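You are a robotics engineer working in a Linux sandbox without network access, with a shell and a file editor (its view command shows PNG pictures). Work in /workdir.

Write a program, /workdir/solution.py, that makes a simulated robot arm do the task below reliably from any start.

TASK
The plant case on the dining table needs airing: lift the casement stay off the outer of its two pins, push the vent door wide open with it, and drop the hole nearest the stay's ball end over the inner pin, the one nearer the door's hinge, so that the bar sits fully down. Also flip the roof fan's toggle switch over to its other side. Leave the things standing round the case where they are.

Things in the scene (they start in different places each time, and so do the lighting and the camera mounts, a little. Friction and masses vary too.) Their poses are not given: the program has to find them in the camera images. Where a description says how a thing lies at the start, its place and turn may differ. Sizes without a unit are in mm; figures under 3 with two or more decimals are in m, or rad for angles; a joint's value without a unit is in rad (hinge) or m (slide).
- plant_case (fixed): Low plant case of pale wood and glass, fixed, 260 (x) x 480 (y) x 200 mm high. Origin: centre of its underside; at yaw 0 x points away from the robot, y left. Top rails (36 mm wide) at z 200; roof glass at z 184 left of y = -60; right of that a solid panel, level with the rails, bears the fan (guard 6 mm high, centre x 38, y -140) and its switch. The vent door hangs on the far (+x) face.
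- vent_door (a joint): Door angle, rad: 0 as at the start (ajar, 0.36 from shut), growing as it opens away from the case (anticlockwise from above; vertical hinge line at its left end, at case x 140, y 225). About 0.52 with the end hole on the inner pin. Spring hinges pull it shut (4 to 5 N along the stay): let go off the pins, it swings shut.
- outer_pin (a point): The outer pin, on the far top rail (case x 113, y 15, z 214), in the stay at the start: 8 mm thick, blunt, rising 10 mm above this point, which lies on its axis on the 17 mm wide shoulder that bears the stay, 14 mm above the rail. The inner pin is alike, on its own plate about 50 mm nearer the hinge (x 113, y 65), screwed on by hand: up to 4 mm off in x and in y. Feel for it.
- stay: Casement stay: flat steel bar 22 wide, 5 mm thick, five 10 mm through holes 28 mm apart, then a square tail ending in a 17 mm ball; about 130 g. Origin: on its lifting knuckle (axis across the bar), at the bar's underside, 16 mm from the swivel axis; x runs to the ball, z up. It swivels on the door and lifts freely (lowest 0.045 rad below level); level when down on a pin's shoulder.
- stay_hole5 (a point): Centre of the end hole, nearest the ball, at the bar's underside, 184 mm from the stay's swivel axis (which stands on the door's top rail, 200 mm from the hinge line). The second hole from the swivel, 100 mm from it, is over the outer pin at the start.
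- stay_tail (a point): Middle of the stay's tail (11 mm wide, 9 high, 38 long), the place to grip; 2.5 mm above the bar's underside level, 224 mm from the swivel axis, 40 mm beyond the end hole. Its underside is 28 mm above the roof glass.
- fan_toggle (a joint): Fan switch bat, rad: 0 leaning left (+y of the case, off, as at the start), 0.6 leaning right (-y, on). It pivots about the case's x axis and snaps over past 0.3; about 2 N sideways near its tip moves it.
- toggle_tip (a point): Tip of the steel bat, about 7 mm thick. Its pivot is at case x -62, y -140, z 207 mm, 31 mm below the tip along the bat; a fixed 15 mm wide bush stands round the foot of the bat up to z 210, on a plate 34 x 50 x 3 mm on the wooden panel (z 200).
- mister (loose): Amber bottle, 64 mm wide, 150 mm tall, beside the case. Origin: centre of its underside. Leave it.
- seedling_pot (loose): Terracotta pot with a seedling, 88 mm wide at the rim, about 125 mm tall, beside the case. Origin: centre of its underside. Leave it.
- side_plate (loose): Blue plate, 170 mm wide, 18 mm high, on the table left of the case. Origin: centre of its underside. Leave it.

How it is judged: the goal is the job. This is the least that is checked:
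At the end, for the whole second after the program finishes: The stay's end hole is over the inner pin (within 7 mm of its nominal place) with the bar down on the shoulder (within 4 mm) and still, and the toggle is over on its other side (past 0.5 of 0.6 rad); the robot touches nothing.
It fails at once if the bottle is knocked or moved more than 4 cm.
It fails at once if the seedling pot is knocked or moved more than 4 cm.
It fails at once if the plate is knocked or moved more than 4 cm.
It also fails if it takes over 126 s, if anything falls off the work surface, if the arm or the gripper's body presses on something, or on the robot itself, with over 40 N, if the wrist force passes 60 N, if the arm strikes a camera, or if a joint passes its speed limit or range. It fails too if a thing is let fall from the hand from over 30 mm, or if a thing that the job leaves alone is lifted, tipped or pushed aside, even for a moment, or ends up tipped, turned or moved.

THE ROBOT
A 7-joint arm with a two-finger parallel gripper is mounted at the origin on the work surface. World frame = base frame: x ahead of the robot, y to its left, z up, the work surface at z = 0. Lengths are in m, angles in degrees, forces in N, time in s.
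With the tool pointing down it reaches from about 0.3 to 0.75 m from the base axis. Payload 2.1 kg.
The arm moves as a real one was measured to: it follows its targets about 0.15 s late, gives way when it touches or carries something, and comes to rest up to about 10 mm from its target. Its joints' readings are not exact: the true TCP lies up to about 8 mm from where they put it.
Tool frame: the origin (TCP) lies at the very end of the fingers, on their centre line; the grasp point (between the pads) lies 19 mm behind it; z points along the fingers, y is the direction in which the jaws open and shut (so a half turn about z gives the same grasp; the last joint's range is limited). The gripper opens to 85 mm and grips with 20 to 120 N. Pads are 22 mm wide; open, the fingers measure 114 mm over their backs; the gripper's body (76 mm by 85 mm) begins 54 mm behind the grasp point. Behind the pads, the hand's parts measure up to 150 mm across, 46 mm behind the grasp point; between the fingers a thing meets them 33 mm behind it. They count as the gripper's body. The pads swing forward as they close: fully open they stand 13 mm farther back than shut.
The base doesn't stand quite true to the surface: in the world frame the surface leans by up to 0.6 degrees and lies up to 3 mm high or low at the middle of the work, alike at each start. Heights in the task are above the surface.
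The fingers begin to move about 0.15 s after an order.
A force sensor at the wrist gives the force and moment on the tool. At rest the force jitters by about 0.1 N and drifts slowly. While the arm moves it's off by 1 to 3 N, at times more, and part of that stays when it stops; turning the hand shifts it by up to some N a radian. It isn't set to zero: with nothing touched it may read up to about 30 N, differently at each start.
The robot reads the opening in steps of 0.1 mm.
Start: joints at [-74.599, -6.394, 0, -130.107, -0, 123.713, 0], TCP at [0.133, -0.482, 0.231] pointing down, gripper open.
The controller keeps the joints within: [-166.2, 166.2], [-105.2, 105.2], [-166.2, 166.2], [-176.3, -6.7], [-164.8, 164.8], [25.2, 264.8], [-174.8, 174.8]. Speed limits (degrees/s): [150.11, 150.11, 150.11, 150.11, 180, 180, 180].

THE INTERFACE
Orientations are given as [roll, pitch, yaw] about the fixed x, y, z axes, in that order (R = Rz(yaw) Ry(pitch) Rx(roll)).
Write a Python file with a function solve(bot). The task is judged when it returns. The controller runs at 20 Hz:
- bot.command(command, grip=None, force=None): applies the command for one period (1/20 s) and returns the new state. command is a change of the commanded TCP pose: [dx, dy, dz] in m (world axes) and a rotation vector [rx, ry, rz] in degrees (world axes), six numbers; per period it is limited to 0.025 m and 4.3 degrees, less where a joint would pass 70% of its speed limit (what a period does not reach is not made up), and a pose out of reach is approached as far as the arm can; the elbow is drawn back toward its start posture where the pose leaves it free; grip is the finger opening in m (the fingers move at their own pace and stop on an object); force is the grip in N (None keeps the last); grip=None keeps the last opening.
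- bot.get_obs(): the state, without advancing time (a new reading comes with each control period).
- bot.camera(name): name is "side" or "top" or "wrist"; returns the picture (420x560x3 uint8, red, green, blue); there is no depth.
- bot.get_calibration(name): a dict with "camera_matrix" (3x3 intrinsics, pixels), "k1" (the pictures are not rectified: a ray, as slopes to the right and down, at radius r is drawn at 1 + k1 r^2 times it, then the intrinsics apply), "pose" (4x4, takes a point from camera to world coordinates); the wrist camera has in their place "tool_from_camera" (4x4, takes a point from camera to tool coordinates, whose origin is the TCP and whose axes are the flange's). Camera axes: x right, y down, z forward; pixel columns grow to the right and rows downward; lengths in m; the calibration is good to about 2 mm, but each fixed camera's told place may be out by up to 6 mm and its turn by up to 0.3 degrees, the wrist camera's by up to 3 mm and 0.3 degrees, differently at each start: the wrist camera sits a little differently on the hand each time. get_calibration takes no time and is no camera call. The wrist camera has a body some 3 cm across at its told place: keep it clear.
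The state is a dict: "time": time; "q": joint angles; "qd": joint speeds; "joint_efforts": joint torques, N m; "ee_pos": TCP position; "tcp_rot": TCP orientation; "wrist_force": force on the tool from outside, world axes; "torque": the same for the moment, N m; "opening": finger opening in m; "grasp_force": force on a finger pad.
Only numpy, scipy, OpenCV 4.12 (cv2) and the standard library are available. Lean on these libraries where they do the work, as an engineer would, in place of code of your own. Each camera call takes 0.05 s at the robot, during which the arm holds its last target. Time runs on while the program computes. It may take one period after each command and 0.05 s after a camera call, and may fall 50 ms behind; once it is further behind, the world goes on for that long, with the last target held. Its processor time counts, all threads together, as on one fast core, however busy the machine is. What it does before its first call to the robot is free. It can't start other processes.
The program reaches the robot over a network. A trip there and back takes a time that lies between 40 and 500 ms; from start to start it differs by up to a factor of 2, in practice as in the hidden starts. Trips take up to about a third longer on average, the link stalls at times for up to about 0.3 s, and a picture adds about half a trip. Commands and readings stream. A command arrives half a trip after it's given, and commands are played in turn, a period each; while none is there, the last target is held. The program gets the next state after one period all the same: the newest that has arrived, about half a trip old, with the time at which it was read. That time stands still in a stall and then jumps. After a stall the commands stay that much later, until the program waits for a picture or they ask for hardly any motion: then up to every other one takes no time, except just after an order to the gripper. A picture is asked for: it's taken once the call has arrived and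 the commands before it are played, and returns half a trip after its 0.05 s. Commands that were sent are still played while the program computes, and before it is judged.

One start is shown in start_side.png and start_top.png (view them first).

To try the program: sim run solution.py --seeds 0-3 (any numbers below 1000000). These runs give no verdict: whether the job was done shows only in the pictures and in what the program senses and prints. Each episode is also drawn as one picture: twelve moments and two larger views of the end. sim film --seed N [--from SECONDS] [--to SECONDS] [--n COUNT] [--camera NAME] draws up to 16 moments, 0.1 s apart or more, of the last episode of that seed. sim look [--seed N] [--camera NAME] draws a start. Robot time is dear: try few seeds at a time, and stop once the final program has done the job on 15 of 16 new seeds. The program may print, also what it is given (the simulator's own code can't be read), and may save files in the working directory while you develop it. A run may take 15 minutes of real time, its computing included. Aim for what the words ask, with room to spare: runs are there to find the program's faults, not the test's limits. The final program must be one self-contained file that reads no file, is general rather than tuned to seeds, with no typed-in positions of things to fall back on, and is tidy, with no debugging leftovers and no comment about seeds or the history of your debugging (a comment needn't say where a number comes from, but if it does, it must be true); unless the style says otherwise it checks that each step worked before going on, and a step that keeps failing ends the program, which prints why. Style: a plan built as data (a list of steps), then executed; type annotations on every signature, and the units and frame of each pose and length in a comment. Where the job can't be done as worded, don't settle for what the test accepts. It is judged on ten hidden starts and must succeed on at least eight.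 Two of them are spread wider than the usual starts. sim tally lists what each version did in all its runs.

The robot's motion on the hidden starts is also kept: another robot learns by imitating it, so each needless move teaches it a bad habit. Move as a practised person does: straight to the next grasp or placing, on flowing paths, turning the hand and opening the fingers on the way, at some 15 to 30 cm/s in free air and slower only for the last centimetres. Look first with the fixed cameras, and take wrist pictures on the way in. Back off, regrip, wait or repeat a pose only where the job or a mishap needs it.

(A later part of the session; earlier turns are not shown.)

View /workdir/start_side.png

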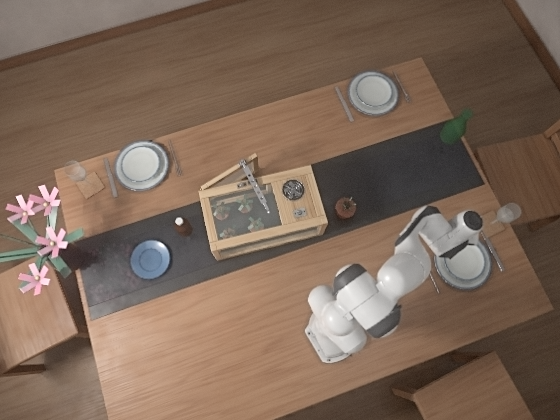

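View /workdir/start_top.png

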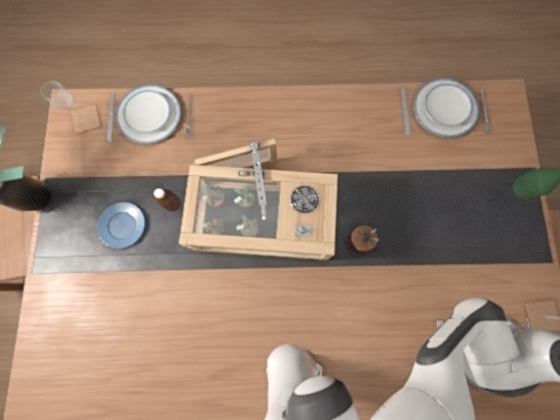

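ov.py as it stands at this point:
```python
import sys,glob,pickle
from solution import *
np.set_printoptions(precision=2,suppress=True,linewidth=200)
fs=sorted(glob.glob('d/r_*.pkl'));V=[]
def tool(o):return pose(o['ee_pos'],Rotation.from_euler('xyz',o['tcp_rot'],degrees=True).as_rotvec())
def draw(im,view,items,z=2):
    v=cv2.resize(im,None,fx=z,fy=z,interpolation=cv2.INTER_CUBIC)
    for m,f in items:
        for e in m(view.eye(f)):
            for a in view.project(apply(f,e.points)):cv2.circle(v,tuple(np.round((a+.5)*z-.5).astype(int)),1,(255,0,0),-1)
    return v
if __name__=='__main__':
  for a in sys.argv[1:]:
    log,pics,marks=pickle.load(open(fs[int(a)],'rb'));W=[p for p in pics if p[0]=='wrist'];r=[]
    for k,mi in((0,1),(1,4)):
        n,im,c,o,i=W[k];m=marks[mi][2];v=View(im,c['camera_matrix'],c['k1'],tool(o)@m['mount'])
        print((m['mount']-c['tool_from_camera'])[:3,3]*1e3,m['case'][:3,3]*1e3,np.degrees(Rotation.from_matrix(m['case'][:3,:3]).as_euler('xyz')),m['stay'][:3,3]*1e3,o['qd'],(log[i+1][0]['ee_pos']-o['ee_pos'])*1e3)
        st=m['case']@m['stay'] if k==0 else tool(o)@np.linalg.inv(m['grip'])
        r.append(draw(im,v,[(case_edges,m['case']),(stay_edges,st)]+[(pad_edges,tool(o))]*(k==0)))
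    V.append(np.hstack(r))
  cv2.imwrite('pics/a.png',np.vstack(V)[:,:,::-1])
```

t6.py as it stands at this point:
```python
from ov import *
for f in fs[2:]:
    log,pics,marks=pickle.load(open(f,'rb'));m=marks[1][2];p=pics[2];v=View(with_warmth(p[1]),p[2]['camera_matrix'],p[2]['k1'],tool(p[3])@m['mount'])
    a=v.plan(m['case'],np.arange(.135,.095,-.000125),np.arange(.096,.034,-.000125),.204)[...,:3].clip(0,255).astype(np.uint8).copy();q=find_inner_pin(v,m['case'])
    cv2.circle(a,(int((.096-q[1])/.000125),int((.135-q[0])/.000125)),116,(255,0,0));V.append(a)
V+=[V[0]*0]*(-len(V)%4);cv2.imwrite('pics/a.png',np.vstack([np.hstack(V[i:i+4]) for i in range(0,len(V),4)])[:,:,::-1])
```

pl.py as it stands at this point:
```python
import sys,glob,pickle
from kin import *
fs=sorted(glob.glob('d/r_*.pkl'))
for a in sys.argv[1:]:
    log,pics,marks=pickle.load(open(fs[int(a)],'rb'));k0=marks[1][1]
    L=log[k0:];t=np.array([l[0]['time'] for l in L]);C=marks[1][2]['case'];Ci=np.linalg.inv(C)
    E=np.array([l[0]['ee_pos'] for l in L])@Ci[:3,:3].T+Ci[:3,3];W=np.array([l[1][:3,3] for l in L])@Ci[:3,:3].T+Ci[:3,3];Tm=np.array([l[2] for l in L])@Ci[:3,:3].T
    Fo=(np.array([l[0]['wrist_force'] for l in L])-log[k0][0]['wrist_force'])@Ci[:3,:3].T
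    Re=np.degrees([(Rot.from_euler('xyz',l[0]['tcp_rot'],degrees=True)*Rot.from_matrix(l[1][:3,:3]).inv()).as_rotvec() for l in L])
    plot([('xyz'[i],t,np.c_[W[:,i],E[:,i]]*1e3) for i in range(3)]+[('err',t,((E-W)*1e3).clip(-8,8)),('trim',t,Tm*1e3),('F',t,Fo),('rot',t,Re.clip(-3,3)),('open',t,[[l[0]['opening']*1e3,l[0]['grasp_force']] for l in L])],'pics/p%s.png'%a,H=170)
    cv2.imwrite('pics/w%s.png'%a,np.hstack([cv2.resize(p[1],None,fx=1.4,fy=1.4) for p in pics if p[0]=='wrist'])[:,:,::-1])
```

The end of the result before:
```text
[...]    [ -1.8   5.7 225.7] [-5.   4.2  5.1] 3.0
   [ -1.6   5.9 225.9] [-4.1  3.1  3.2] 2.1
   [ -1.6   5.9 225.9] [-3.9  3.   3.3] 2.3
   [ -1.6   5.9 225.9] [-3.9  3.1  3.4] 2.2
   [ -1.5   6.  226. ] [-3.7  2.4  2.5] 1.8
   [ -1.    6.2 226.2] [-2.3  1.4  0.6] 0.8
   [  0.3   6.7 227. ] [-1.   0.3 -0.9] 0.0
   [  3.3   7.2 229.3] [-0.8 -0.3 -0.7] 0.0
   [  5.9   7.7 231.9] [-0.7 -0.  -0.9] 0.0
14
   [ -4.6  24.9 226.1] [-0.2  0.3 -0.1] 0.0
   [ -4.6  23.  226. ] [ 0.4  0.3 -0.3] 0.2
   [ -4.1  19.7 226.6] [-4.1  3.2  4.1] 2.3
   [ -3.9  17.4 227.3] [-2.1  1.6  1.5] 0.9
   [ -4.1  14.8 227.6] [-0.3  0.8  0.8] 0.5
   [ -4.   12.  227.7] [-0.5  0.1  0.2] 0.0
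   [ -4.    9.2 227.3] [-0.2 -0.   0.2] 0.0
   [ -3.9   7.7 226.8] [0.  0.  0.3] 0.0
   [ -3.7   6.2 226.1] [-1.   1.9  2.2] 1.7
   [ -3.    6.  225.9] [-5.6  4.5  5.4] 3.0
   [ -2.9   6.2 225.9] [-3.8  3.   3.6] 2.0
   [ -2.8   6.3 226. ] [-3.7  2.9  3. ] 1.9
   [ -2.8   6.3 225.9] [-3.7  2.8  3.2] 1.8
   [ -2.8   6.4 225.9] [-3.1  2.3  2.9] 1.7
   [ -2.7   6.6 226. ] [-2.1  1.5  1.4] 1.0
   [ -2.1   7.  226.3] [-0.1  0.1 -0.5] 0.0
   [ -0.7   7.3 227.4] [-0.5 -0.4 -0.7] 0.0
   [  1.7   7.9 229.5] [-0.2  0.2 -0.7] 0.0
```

```bash
cd /workdir; awk 'length>120' solution.py; (sim run solution.py --seeds 200-207; sim run solution.py --seeds 208-215) > final.log; grep -v -E "drawn|printed" final.log; python3 - <<'E'
import re,cv2,numpy as np
f=re.findall(r'picture: (\S+)',open('/workdir/final.log').read());T=[]
for p in f:
    im=cv2.imread(p)[675:];a=np.hstack([im[90:450,150:600],im[50:410,720:1100]]);cv2.putText(a,p[-7:-4],(5,20),0,.7,(0,0,255),2);T.append(a)
for k in(0,1):cv2.imwrite('/workdir/pics/e%d.png'%k,np.vstack([np.hstack(T[i:i+2]) for i in range(8*k,8*k+8,2)]))
E
sim tally | tail -4
```

View /workdir/pics/e0.png

View /workdir/pics/e1.png

```text
seed 200: ran (17.92 s, 0.07 s of it while the program computed)
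  peaks (forces smoothed over 0.04 s; joint_speed as a share of its limit): {'wrist_N': 10.23, 'joint_speed': 0.29}
    The stay is on the inner pin and the fan is switched on.
seed 201: ran (18.41 s, 0.12 s of it while the program computed)
  peaks (forces smoothed over 0.04 s; joint_speed as a share of its limit): {'wrist_N': 10.4, 'joint_speed': 0.26}
    The stay is on the inner pin and the fan is switched on.
seed 202: ran (20.97 s, 0.07 s of it while the program computed)
  peaks (forces smoothed over 0.04 s; joint_speed as a share of its limit): {'wrist_N': 10.34, 'joint_speed': 0.26}
    The stay is on the inner pin and the fan is switched on.
seed 203: ran (20.6 s, 0.12 s of it while the program computed)
  peaks (forces smoothed over 0.04 s; joint_speed as a share of its limit): {'wrist_N': 12.39, 'joint_speed': 0.25}
    The stay is on the inner pin and the fan is switched on.
seed 204: ran (18.76 s, 0.15 s of it while the program computed)
  peaks (forces smoothed over 0.04 s; joint_speed as a share of its limit): {'wrist_N': 9.23, 'joint_speed': 0.3}
    The stay is on the inner pin and the fan is switched on.
seed 205: ran (19.98 s, 0.07 s of it while the program computed)
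  peaks (forces smoothed over 0.04 s; joint_speed as a share of its limit): {'wrist_N': 9.99, 'joint_speed': 0.22}
    The stay is on the inner pin and the fan is switched on.
seed 206: ran (19.9 s, 0.13 s of it while the program computed)
  peaks (forces smoothed over 0.04 s; joint_speed as a share of its limit): {'wrist_N': 9.76, 'joint_speed': 0.29}
    The stay is on the inner pin and the fan is switched on.
seed 207: ran (20.98 s, 0.17 s of it while the program computed)
  peaks (forces smoothed over 0.04 s; joint_speed as a share of its limit): {'wrist_N': 10.39, 'joint_speed': 0.21}
    The stay is on the inner pin and the fan is switched on.
8 run
seed 208: ran (19.4 s, 0.1 s of it while the program computed)
  peaks (forces smoothed over 0.04 s; joint_speed as a share of its limit): {'wrist_N': 11.7, 'joint_speed': 0.26}
    The stay is on the inner pin and the fan is switched on.
seed 209: stopped at 126.01 s: out of time (126.01 s, 0.09 s of it while the program computed)
  peaks (forces smoothed over 0.04 s; joint_speed as a share of its limit): {'wrist_N': 12.26, 'joint_speed': 0.17}
    Trying 'feel for the inner pin' again: the end hole does not find the inner pin
seed 210: ran (19.31 s, 0.17 s of it while the program computed)
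  peaks (forces smoothed over 0.04 s; joint_speed as a share of its limit): {'wrist_N': 13.69, 'joint_speed': 0.22}
    Trying 'seat the bar' again: the bar sticks 7.0 mm above the shoulder
    Trying 'seat the bar' again: the bar sticks 6.9 mm above the shoulder
    Stopped at 'seat the bar': the bar sticks 6.9 mm above the shoulder
seed 211: ran (19.97 s, 0.07 s of it while the program computed)
  peaks (forces smoothed over 0.04 s; joint_speed as a share of its limit): {'wrist_N': 11.56, 'joint_speed': 0.23}
    The stay is on the inner pin and the fan is switched on.
seed 212: ran (20.48 s, 0.09 s of it while the program computed)
  peaks (forces smoothed over 0.04 s; joint_speed as a share of its limit): {'wrist_N': 10.41, 'joint_speed': 0.17}
    The stay is on the inner pin and the fan is switched on.
seed 213: ran (19.44 s, 0.08 s of it while the program computed)
  peaks (forces smoothed over 0.04 s; joint_speed as a share of its limit): {'wrist_N': 10.89, 'joint_speed': 0.29}
    The stay is on the inner pin and the fan is switched on.
seed 214: ran (20.03 s, 0.12 s of it while the program computed)
  peaks (forces smoothed over 0.04 s; joint_speed as a share of its limit): {'wrist_N': 10.69, 'joint_speed': 0.17}
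    The stay is on the inner pin and the fan is switched on.
seed 215: ran (20.3 s, 0.07 s of it while the program computed)
  peaks (forces smoothed over 0.04 s; joint_speed as a share of its limit): {'wrist_N': 10.45, 'joint_speed': 0.19}
    The stay is on the inner pin and the fan is switched on.
8 run
version 9, solution.py: 8 runs, on seeds 100-107; peak wrist force 11 N, highest fall 0 mm, largest shift of a thing to be left alone 0 mm
version 10, dev.py: 1 runs, on seeds 106; peak wrist force 10 N, highest fall 0 mm, largest shift of a thing to be left alone 0 mm
version 11, dev.py: 2 runs, on seeds 9,106; peak wrist force 10 N, highest fall 0 mm, largest shift of a thing to be left alone 0 mm
version 12, solution.py as it stands: 16 runs, on seeds 200-215; peak wrist force 14 N, highest fall 0 mm, largest shift of a thing to be left alone 0 mm
```

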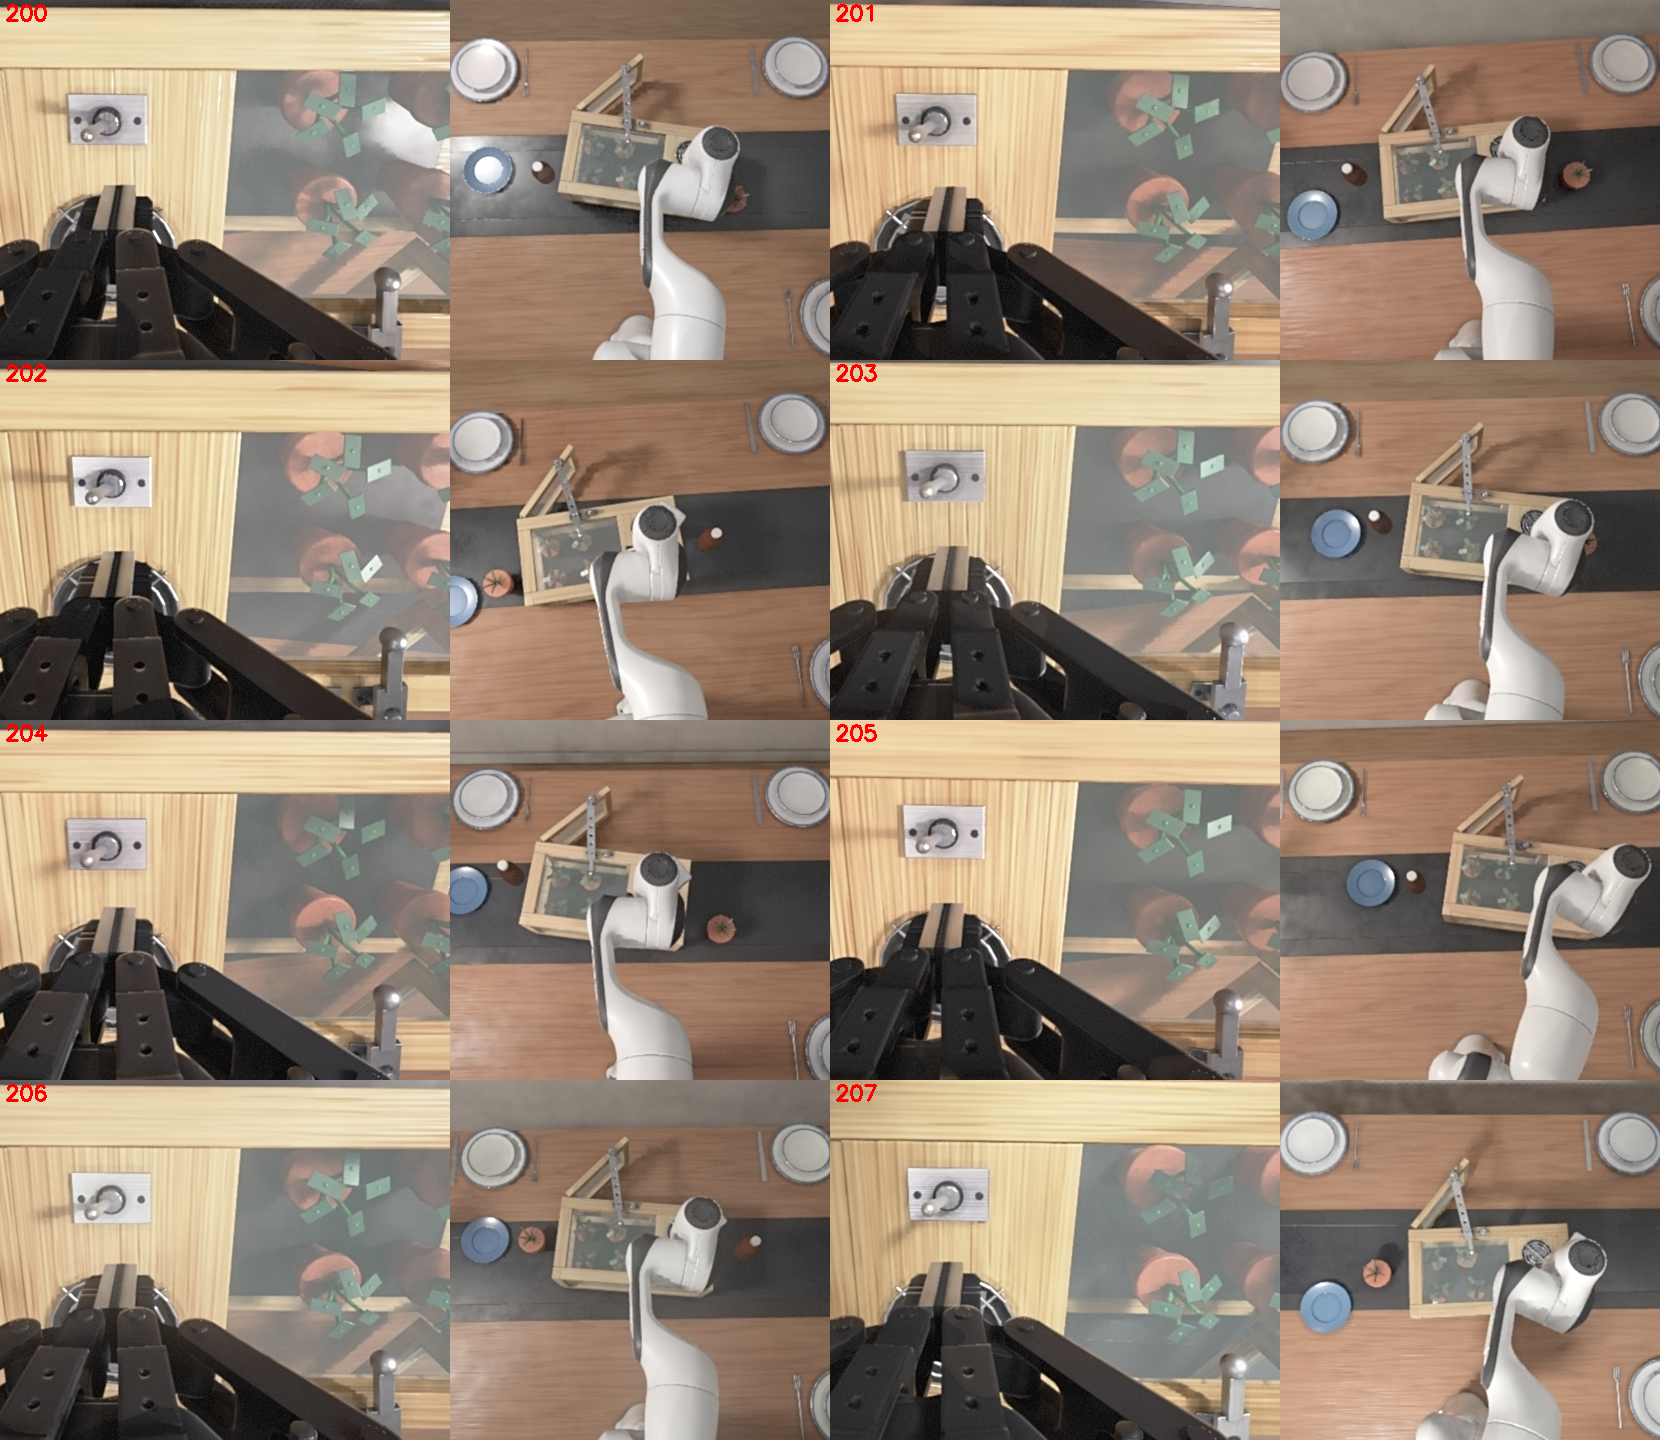

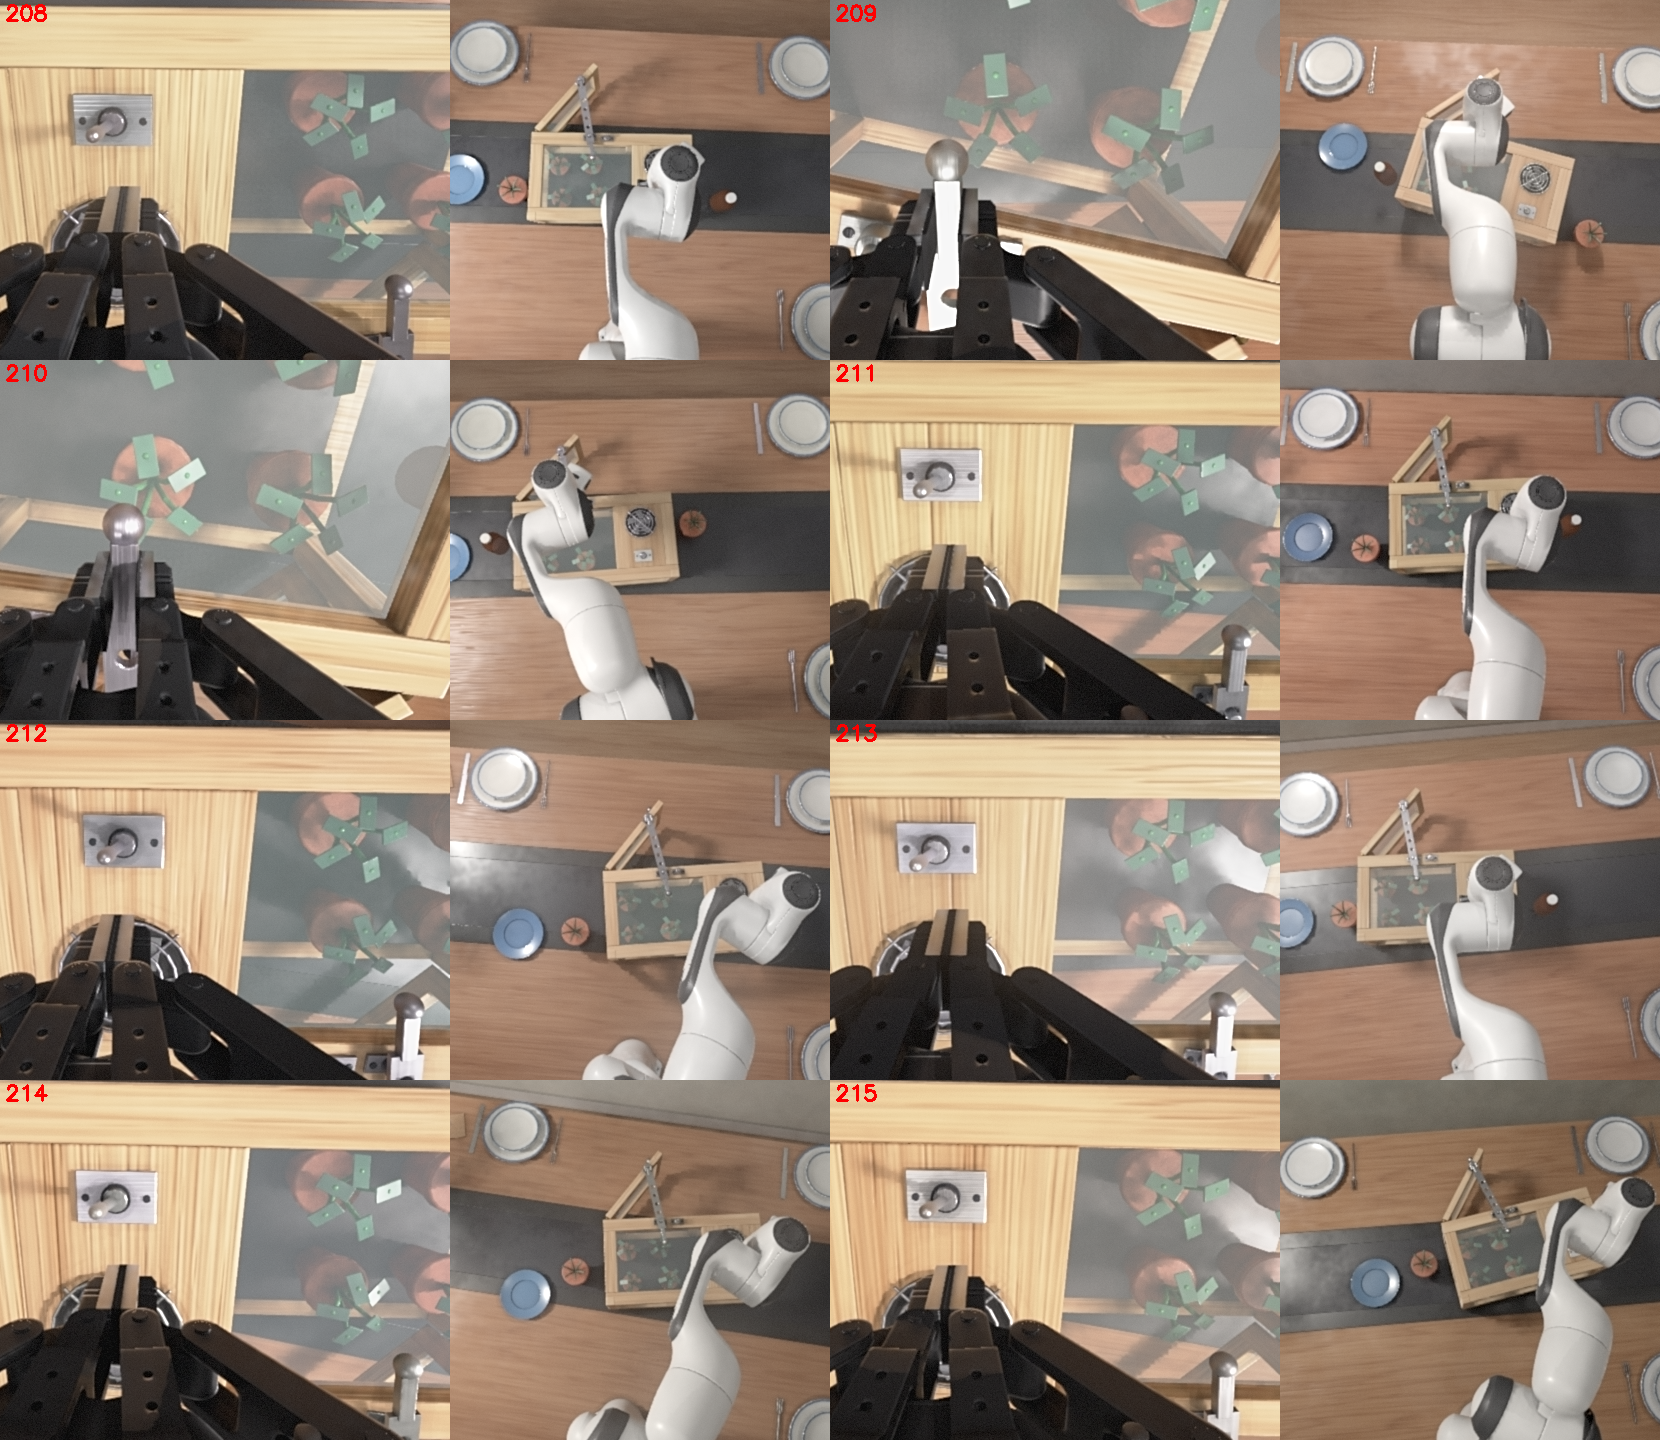

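```bash
cd /workdir; cat solution.py wrap.txt > dev.py; cp dev.py devA.py; echo 'PLAN=PLAN[:5]' >> devA.py; sim run devA.py --seeds 209; sim run dev.py --seeds 210; python3 ov.py 15 16; cp pics/a.png pics/b.png; sed -i 's/fs\[2:\]/fs[15:]/' t6.py; python3 t6.py; python3 pl.py 16
```

View /workdir/pics/b.png

View /workdir/pics/a.png

View /workdir/pics/p16.png

```text
seed 209: ran (10.69 s, 0.07 s of it while the program computed)
  peaks (forces smoothed over 0.04 s; joint_speed as a share of its limit): {'wrist_N': 6.18, 'joint_speed': 0.17}
  printed:
     4.34 survey F [-0.6 -0.6  0.1] [ 0.507 -0.035  0.008] [ -1.   -1.  -14.7] pin [113.  58.] [[50], [111], [110, 139]]
     6.62 grip_tail F [-1.5 -0.4  2. ] grip [224.3   0.   -5.8] 
     9.27 sight_pin F [-5.7 -0.2  2.6] off [-13.   -1.9  23.1] [[65]]
    The stay is on the inner pin and the fan is switched on.
seed 209 drawn, picture: /workdir/pics/film_45_209.png
1 run
seed 210: ran (19.32 s, 0.07 s of it while the program computed)
  peaks (forces smoothed over 0.04 s; joint_speed as a share of its limit): {'wrist_N': 13.58, 'joint_speed': 0.22}
  printed:
     4.62 survey F [-0.8  0.3  0.1] [0.507 0.123 0.006] [-0.6 -1.3  2.8] pin [109.   65.3] [[50], [121], [121, 165]]
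     6.81 grip_tail F [-1.4 -1.1  1.9] grip [224.1   0.   -5. ] 
     9.16 sight_pin F [-5.5 -1.8  2.7] off [-6.7  1.7 16.1] [[79]]
    10.63 feel_for_pin F [-6.9 -2.2  6.4] off [-4.9  0.1  7.4] 
    13.24 seat_bar F [-3.1 -1.2 12.9] off [-2.9  0.3  6.8] 
    Trying 'seat the bar' again: the bar sticks 6.8 mm above the shoulder
    15.53 seat_bar F [-3.2 -0.9 13.4] off [-2.9  0.3  6.8] 
    Trying 'seat the bar' again: the bar sticks 6.8 mm above the shoulder
    17.77 seat_bar F [-3.4 -0.7 13.3] off [-2.9  0.2  6.8] 
    Stopped at 'seat the bar': the bar sticks 6.8 mm above the shoulder
seed 210 drawn, picture: /workdir/pics/film_46_210.png
1 run
[-0.44 -0.48  1.82] [506.77 -35.1    7.91] [ -1.02  -1.04 -14.66] [208.99  37.28 214.  ] [ 3.72  0.09 -3.23  0.01 -0.21 -0.27 -0.04] [-0.09  0.55  0.02]
Traceback (most recent call last):
  File "/workdir/ov.py", line 17, in <module>
    print((m['mount']-c['tool_from_camera'])[:3,3]*1e3,m['case'][:3,3]*1e3,np.degrees(Rotation.from_matrix(m['case'][:3,:3]).as_euler('xyz')),m['stay'][:3,3]*1e3,o['qd'],(log[i+1][0]['ee_pos']-o['ee_pos'])*1e3)
                                                                                                                                                                           ~~~^^^^^
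IndexError: list index out of range
```

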